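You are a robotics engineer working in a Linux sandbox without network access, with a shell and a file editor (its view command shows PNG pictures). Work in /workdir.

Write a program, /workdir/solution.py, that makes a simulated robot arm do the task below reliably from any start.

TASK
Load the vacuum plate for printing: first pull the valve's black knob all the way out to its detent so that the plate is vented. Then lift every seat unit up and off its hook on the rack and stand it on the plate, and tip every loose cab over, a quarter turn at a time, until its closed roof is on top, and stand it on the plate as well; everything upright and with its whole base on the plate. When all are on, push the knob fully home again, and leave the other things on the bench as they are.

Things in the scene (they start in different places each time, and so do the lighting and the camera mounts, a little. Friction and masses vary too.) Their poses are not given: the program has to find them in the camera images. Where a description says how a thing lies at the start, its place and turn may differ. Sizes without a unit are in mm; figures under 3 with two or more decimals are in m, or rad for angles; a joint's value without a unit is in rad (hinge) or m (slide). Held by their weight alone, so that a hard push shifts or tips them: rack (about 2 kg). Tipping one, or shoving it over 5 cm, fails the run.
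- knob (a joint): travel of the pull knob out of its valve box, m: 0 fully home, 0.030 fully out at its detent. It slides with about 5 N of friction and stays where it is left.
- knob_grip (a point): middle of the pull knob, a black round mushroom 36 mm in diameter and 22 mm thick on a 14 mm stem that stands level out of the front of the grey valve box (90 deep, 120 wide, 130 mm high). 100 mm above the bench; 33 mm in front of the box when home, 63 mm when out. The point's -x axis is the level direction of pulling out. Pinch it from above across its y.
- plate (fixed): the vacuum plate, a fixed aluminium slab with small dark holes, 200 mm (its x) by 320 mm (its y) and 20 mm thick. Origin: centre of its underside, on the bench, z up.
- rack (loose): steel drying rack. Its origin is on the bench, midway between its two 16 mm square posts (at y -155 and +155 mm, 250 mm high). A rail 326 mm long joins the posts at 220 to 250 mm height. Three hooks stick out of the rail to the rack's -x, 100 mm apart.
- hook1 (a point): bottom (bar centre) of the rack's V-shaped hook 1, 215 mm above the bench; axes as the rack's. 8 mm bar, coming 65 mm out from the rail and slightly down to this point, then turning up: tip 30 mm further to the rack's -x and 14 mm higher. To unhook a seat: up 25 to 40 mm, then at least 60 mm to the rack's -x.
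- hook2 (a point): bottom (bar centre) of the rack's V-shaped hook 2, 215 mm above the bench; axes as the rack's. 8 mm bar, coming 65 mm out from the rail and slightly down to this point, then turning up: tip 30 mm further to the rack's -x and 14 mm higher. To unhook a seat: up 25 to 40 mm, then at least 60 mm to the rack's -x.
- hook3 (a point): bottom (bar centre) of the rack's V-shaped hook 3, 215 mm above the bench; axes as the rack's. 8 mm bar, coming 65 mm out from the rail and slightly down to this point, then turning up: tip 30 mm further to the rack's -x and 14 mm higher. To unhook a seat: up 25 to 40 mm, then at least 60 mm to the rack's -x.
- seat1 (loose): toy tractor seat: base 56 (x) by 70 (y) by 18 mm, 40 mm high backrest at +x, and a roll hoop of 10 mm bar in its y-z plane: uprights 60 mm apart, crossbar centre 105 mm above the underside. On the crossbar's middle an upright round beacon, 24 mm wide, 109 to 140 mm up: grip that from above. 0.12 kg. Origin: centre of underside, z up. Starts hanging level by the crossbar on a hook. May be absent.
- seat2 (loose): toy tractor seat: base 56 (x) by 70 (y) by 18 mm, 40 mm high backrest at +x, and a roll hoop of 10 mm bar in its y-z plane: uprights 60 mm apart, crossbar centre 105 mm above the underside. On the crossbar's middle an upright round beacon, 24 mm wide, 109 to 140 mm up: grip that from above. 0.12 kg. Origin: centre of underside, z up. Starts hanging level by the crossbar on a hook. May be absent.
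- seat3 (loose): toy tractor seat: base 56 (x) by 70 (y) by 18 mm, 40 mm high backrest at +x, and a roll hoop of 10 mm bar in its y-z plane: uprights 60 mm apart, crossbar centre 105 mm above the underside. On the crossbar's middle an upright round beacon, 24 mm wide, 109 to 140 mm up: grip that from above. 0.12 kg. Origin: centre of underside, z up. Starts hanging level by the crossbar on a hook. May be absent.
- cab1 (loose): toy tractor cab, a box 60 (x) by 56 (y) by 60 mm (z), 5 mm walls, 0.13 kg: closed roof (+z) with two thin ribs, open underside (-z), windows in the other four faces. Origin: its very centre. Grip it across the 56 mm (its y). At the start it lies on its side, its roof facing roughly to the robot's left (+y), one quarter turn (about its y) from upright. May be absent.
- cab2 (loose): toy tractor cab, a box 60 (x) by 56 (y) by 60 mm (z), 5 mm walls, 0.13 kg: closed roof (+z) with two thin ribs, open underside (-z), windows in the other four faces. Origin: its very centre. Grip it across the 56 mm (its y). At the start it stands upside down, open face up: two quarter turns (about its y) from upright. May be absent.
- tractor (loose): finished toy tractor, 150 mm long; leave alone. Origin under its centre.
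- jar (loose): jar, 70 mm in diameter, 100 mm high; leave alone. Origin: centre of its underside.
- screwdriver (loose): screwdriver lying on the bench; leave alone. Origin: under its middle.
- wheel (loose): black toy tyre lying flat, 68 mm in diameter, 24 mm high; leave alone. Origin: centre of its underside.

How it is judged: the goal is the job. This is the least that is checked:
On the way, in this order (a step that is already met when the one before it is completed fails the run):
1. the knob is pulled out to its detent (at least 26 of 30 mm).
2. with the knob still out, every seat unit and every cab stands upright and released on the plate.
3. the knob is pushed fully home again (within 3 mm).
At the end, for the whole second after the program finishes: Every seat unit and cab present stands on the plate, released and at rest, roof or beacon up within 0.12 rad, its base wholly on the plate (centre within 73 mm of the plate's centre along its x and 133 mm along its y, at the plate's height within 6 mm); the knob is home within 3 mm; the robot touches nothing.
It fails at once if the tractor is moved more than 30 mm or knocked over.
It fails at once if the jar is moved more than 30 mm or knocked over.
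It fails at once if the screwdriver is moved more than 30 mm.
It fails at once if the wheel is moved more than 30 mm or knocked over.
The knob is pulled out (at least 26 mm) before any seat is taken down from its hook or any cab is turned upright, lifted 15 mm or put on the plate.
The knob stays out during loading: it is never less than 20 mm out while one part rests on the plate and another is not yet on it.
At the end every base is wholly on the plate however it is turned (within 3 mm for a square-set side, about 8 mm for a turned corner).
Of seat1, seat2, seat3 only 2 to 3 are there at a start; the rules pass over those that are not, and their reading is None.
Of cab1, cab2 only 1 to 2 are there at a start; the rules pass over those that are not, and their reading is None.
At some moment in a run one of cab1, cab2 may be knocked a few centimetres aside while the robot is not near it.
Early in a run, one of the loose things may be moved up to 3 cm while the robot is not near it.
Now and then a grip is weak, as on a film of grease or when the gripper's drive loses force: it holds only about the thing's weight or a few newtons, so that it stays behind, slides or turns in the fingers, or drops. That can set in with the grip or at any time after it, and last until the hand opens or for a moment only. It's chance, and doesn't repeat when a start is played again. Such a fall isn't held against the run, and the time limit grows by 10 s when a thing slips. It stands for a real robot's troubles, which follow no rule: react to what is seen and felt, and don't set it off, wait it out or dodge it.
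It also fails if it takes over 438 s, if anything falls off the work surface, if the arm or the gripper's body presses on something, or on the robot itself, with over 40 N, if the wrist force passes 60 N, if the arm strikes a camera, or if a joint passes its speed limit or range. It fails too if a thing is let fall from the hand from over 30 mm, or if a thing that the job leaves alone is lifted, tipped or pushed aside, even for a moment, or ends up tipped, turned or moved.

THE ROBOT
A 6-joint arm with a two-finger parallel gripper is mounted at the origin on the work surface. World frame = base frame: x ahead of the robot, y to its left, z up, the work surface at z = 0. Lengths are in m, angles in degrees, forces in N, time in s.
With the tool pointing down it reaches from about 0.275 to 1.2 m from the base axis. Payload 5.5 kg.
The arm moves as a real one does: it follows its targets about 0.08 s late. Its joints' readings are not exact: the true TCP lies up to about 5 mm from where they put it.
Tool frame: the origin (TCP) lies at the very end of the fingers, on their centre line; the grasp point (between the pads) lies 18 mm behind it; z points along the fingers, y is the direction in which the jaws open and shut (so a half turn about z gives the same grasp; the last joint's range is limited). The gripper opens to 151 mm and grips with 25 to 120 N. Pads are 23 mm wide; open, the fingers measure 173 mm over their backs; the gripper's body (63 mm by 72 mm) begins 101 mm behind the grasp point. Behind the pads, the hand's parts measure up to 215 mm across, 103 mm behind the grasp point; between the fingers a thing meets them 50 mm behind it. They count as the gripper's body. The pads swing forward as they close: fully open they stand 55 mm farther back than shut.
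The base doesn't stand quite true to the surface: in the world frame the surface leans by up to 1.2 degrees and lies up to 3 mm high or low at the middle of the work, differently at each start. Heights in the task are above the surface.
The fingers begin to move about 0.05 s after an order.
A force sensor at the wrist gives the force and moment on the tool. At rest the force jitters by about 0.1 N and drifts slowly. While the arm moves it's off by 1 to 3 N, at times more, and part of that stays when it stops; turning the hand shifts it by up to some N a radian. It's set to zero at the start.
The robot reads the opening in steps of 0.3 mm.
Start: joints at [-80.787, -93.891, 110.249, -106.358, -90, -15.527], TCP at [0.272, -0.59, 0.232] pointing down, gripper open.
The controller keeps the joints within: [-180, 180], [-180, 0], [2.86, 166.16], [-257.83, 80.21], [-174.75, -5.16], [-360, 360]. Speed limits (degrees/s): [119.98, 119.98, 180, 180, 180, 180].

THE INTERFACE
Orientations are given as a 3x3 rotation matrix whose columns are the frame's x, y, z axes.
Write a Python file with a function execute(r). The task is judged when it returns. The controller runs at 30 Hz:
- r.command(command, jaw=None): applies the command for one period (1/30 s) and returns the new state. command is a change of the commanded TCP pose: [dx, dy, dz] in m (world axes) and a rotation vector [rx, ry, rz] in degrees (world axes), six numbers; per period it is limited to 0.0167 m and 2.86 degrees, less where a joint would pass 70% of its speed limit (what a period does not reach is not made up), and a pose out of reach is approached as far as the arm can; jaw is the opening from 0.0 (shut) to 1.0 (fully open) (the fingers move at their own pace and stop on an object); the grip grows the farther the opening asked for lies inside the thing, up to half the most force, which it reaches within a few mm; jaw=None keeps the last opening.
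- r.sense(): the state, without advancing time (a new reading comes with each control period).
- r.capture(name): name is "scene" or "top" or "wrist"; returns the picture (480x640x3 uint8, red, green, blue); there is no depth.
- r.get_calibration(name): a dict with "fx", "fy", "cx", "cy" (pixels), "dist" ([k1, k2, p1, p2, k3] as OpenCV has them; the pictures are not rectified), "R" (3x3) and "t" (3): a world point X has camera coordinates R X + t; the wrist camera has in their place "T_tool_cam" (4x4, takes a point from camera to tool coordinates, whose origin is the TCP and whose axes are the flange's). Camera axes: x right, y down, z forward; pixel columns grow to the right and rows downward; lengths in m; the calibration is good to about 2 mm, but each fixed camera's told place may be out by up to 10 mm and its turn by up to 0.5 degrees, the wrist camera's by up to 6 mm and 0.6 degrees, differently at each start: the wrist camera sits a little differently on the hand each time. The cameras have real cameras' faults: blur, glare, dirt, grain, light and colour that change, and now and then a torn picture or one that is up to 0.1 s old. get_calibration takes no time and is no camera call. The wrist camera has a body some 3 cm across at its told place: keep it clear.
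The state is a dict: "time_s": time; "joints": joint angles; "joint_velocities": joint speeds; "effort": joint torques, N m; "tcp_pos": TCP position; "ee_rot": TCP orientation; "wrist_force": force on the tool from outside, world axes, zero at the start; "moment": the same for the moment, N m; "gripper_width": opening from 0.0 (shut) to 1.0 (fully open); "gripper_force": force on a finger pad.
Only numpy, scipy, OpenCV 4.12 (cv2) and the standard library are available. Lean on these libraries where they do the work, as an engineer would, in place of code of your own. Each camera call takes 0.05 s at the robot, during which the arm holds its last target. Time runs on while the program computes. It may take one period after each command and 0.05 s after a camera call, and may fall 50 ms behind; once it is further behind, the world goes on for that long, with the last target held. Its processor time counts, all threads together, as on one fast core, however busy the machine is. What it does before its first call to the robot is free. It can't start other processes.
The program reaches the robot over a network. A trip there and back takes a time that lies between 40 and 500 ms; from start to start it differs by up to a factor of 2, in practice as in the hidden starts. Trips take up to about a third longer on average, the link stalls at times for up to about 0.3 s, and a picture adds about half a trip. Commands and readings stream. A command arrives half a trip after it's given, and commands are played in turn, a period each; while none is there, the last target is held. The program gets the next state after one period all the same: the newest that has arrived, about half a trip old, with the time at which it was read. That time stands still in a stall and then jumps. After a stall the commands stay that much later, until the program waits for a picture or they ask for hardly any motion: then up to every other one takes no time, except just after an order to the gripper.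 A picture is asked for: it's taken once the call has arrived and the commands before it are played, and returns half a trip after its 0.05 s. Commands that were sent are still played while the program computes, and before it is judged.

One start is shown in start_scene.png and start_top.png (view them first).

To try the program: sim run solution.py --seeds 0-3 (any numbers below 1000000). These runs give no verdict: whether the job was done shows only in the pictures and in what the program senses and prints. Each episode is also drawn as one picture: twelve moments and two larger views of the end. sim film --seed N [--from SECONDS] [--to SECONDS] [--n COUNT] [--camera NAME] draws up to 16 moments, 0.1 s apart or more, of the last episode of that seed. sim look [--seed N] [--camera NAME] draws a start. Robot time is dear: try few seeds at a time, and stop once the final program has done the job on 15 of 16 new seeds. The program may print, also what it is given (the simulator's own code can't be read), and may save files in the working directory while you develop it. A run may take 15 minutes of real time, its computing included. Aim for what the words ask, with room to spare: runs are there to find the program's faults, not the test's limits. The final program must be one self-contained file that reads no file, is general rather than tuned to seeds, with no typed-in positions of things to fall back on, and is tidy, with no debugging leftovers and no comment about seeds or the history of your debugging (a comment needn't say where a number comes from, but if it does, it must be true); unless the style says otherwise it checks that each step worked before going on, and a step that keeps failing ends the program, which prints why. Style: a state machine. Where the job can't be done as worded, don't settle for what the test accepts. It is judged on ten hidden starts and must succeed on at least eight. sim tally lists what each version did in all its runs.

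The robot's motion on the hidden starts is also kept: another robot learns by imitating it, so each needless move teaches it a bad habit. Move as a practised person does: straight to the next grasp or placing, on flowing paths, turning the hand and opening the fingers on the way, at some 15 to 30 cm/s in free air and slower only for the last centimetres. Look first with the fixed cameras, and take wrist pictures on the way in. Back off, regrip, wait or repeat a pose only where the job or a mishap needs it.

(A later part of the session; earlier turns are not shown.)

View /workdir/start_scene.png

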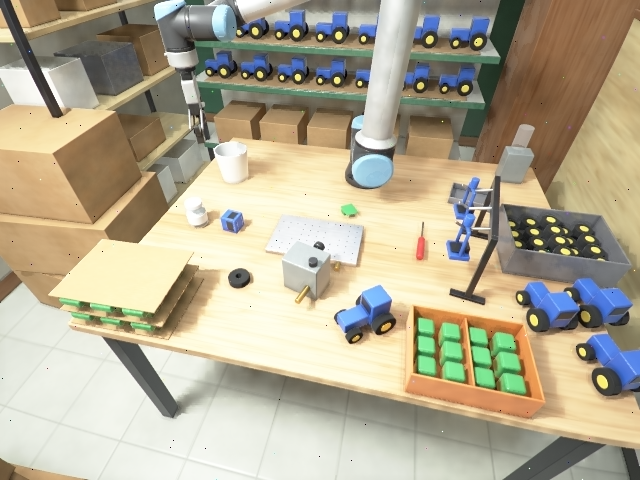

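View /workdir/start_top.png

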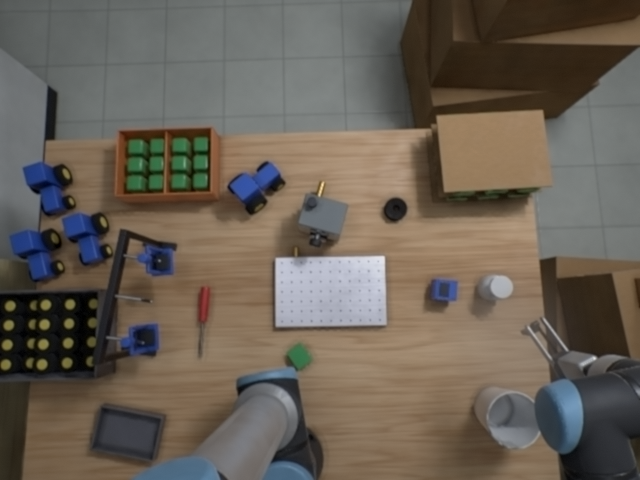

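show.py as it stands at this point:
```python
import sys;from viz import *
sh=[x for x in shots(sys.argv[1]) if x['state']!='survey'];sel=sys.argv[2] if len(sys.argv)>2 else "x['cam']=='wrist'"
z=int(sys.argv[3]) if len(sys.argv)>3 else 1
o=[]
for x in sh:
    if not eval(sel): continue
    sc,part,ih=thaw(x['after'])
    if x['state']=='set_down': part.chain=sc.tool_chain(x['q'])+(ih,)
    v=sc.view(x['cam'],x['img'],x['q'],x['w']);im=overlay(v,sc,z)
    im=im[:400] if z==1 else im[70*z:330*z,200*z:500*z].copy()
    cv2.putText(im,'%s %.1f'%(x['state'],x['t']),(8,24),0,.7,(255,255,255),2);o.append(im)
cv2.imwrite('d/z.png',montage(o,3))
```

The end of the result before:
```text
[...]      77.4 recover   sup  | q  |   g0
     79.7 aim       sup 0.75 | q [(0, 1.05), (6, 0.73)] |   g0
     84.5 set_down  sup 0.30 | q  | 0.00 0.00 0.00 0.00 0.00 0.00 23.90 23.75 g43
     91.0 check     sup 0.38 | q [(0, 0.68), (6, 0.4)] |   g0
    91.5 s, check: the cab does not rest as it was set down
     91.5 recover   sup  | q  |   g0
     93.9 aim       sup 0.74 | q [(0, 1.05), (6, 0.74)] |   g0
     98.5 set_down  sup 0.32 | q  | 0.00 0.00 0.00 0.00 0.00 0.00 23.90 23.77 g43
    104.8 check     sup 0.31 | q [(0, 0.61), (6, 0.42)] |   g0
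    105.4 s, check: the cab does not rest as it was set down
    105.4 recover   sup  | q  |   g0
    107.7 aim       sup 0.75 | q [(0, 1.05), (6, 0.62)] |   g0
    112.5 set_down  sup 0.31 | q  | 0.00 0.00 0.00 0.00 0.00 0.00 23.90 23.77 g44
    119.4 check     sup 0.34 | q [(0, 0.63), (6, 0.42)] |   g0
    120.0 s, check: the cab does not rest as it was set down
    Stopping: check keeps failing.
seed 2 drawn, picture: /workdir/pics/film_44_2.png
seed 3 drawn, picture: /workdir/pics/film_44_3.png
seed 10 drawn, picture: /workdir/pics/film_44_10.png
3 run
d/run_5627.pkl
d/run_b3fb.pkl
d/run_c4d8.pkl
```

```bash
cd /workdir; python3 show.py b3fb "x['cam']=='wrist' and x['t']<95.5 and x['state']!='recover' and not 20<x['t']<32 and not 84<x['t']<93" 2; cp d/z.png d/z2.png; python3 show.py 5627 "x['cam']=='wrist' and x['t']<80 and not 21<x['t']<32" 2
```

View /workdir/d/z2.png

View /workdir/d/z.png

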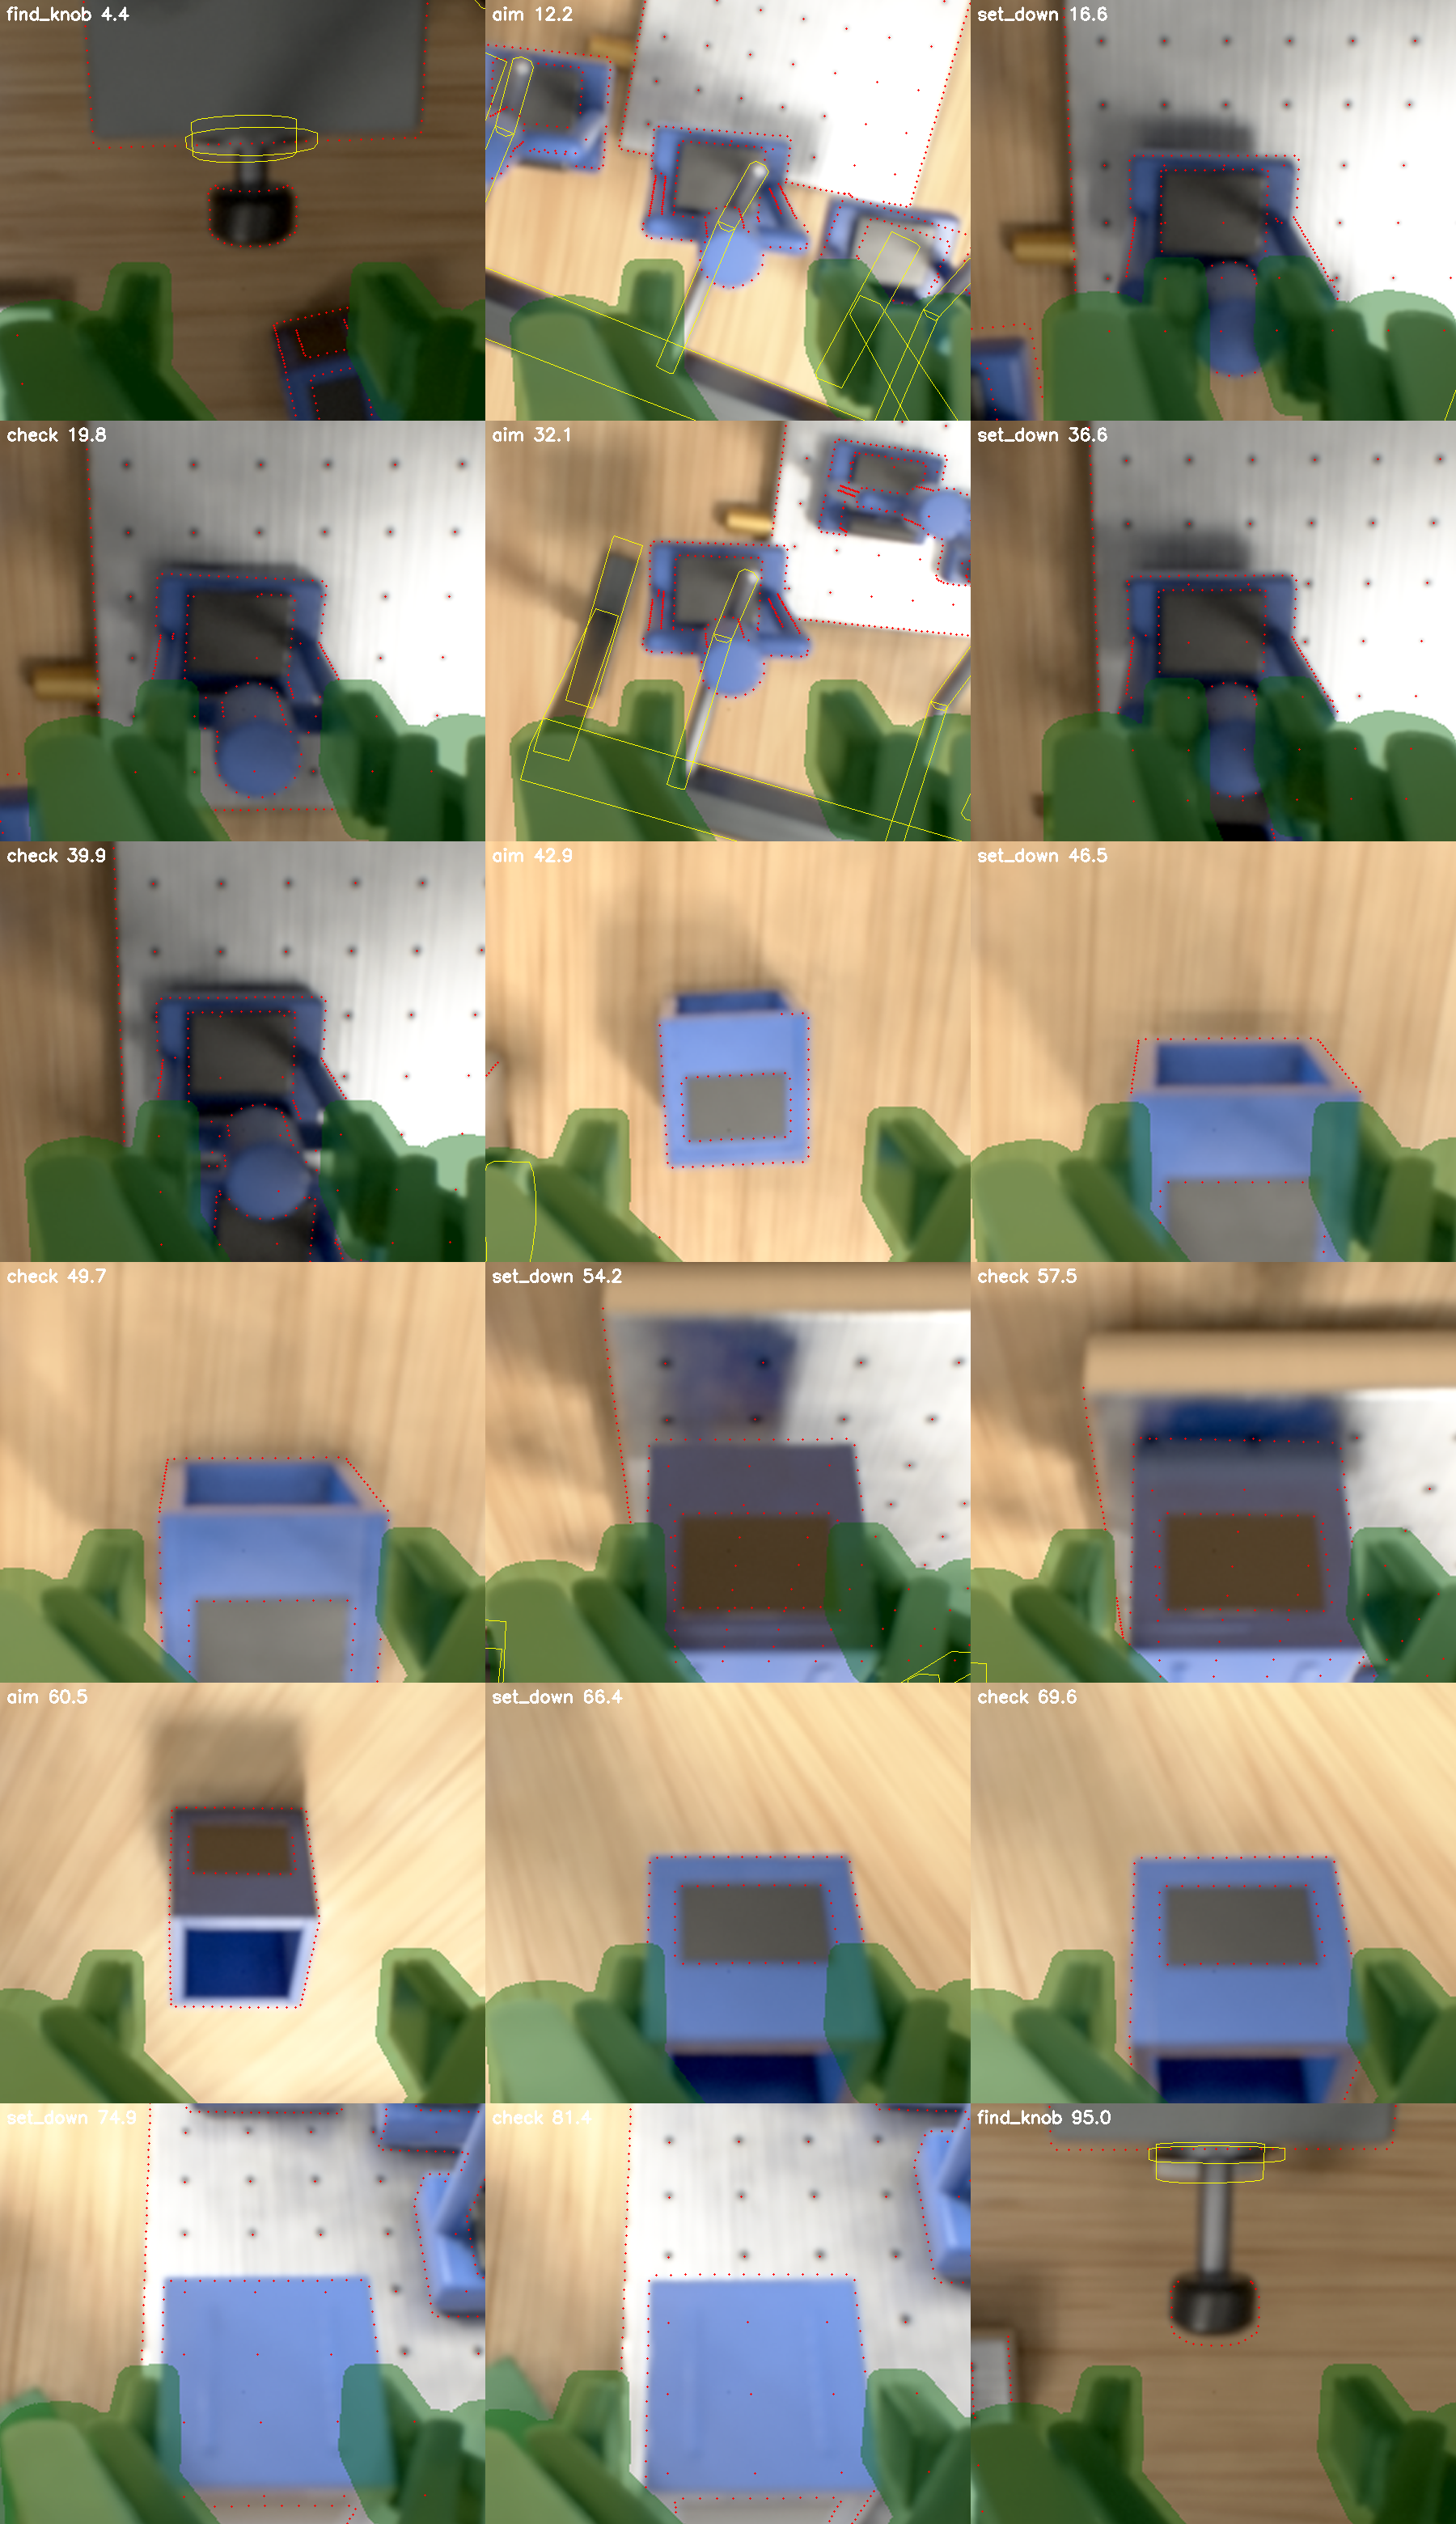

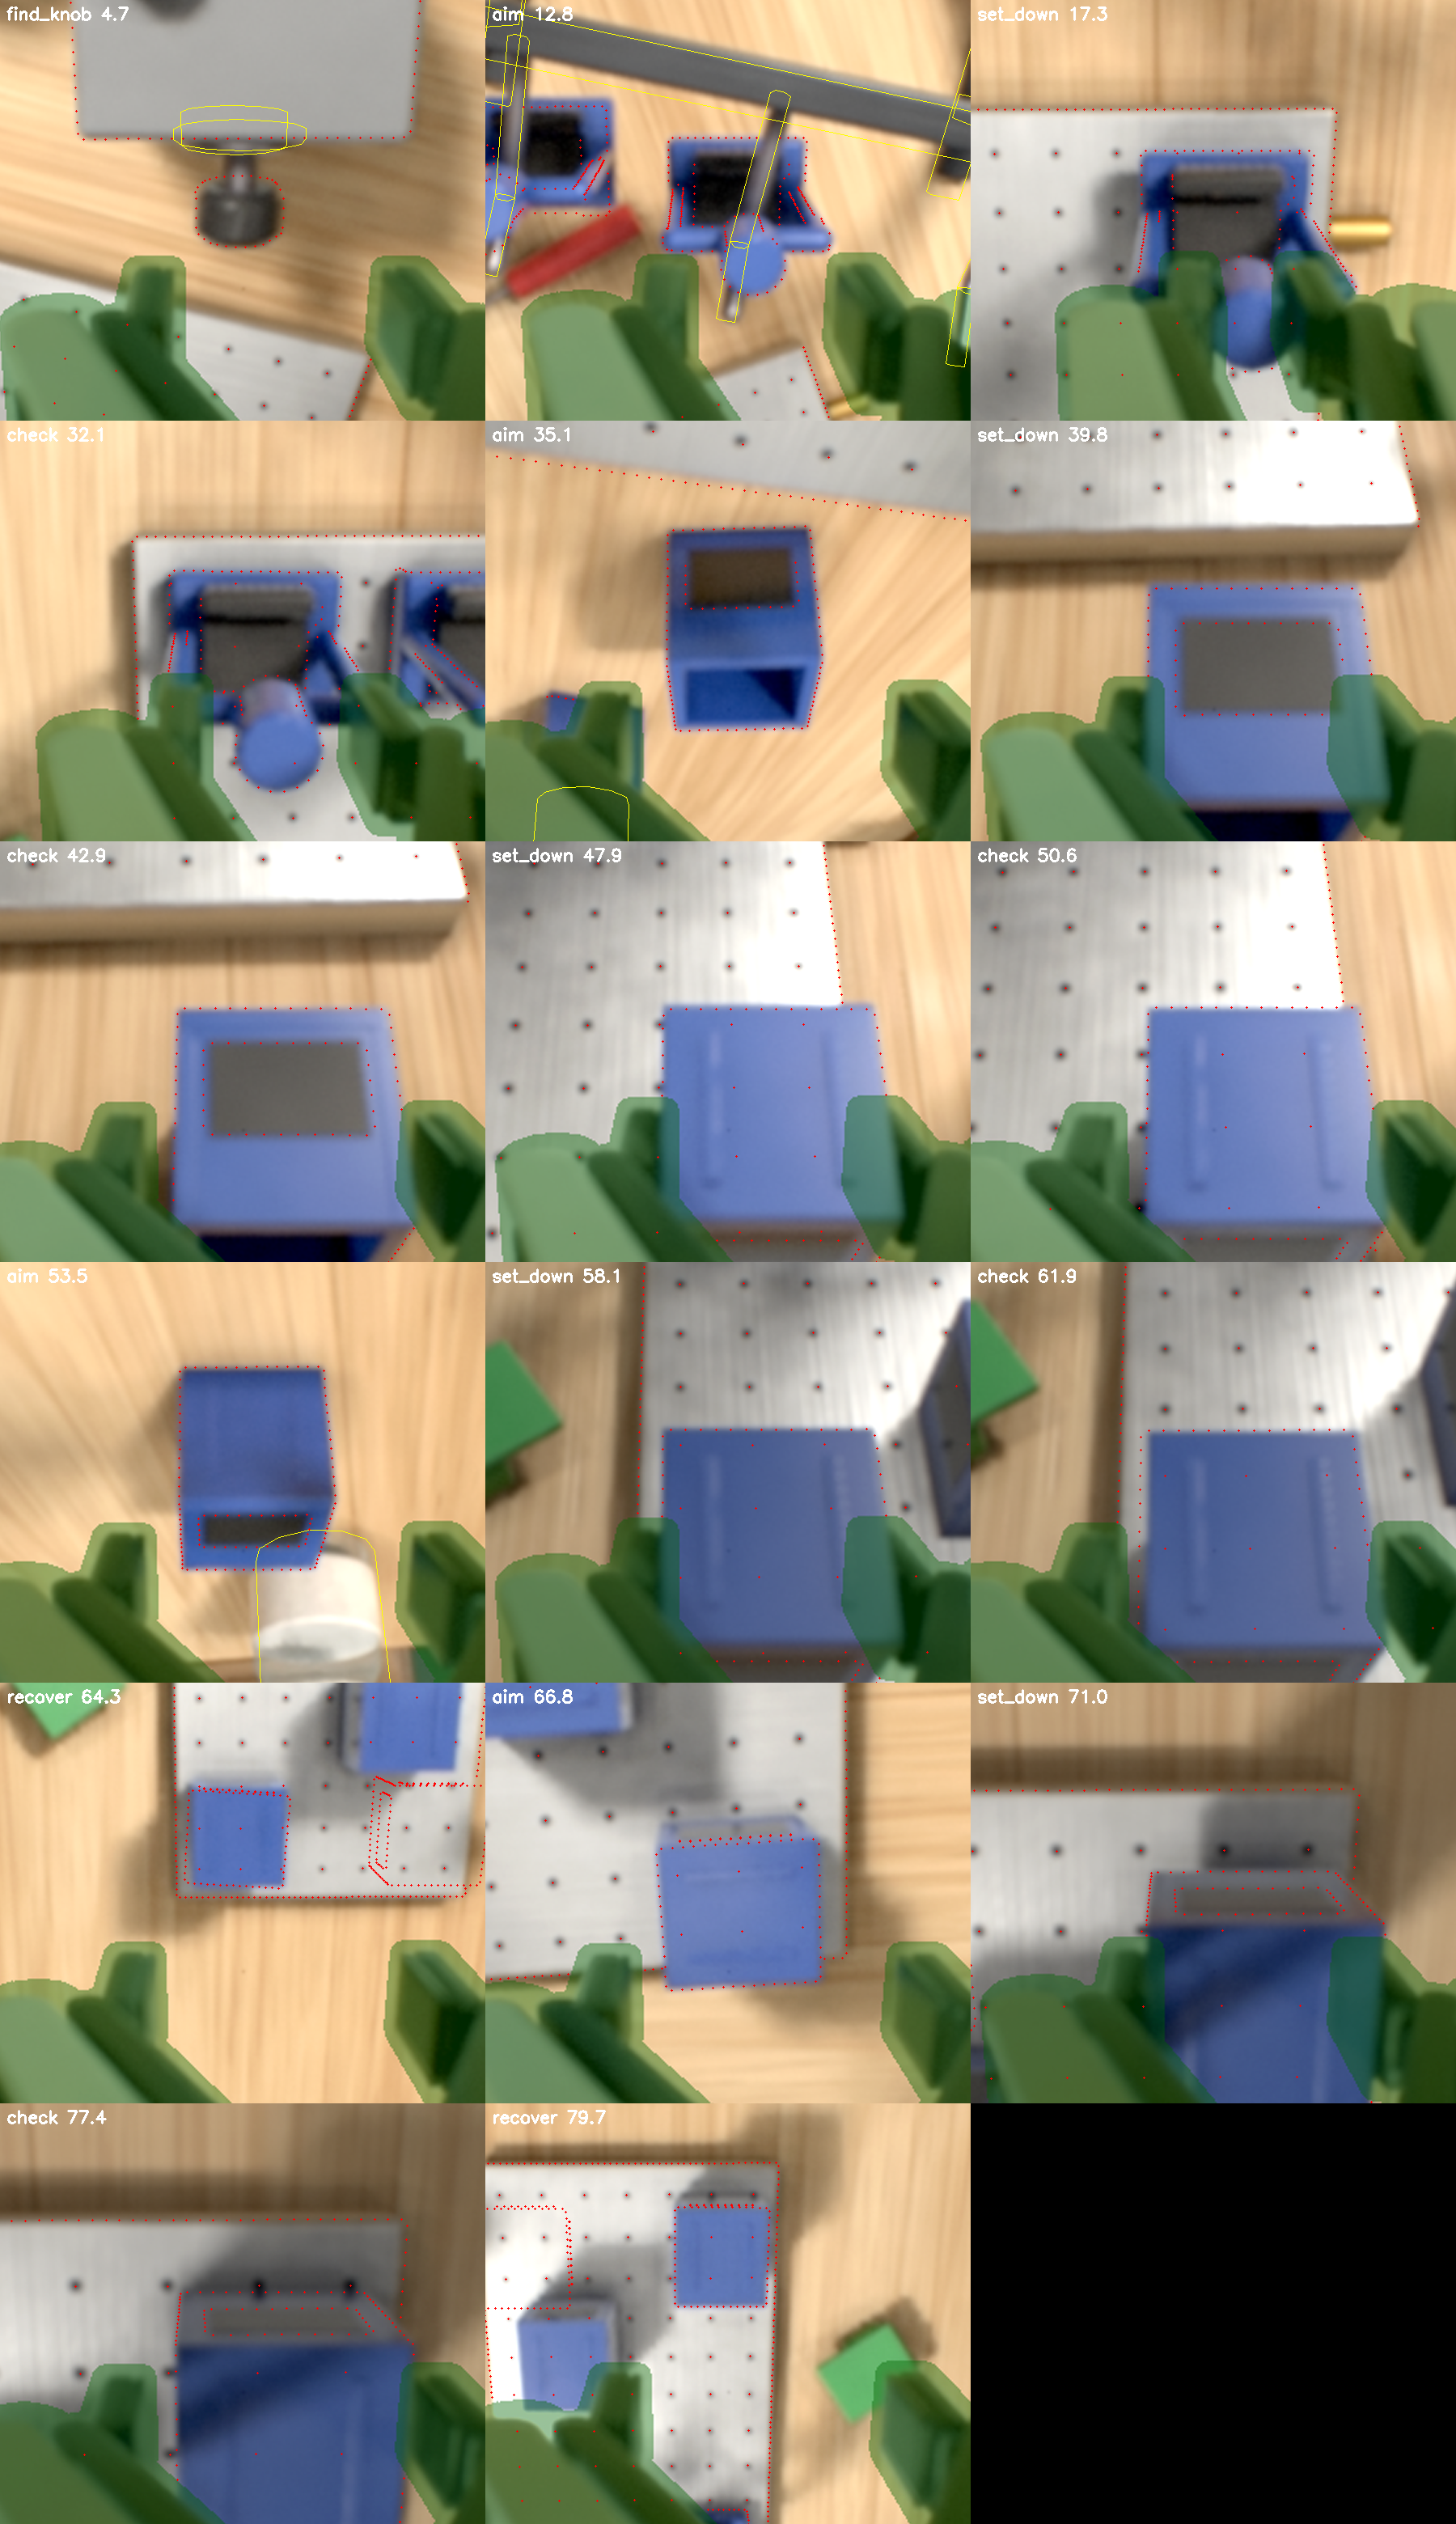

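```bash
cd /workdir; sim film --seed 3 --from 50.5 --to 58.5 --n 12 --camera scene; python3 - <<'E'
import pickle,numpy as np
for n in ('5627','b3fb','c4d8'):
    cal,log,logs,_=pickle.load(open(f'd/run_{n}.pkl','rb'))
    t=np.array([x[1]['time_s'] for x in log]);F=np.array([np.linalg.norm(x[1]['wrist_force']) for x in log])
    from scipy.signal import find_peaks
    print(n,[(round(float(t[i]),1),round(F[i])) for i in find_peaks(F,height=6,distance=25)[0]])
E
```

```text
picture: /workdir/pics/part_0_3.png
5627 [(8.1, 6), (9.3, 35), (20.6, 10), (31.5, 11), (42.3, 20), (45.4, 7), (50.0, 22), (55.5, 6), (61.3, 26), (76.8, 13), (90.9, 13), (97.7, 12), (104.8, 14), (111.7, 13), (119.4, 16)]
b3fb [(6.7, 10), (7.8, 8), (8.7, 32), (19.2, 8), (29.0, 10), (39.3, 11), (45.0, 18), (49.1, 17), (51.5, 7), (56.9, 23), (62.6, 13), (69.0, 21), (72.3, 6), (80.9, 27), (88.0, 17), (91.5, 14)]
c4d8 [(8.5, 6), (9.6, 31), (18.2, 20), (28.5, 9), (44.5, 25), (54.9, 15), (66.2, 11), (78.0, 20), (88.7, 14), (95.2, 9), (96.6, 35)]
```

View /workdir/pics/part_0_3.png

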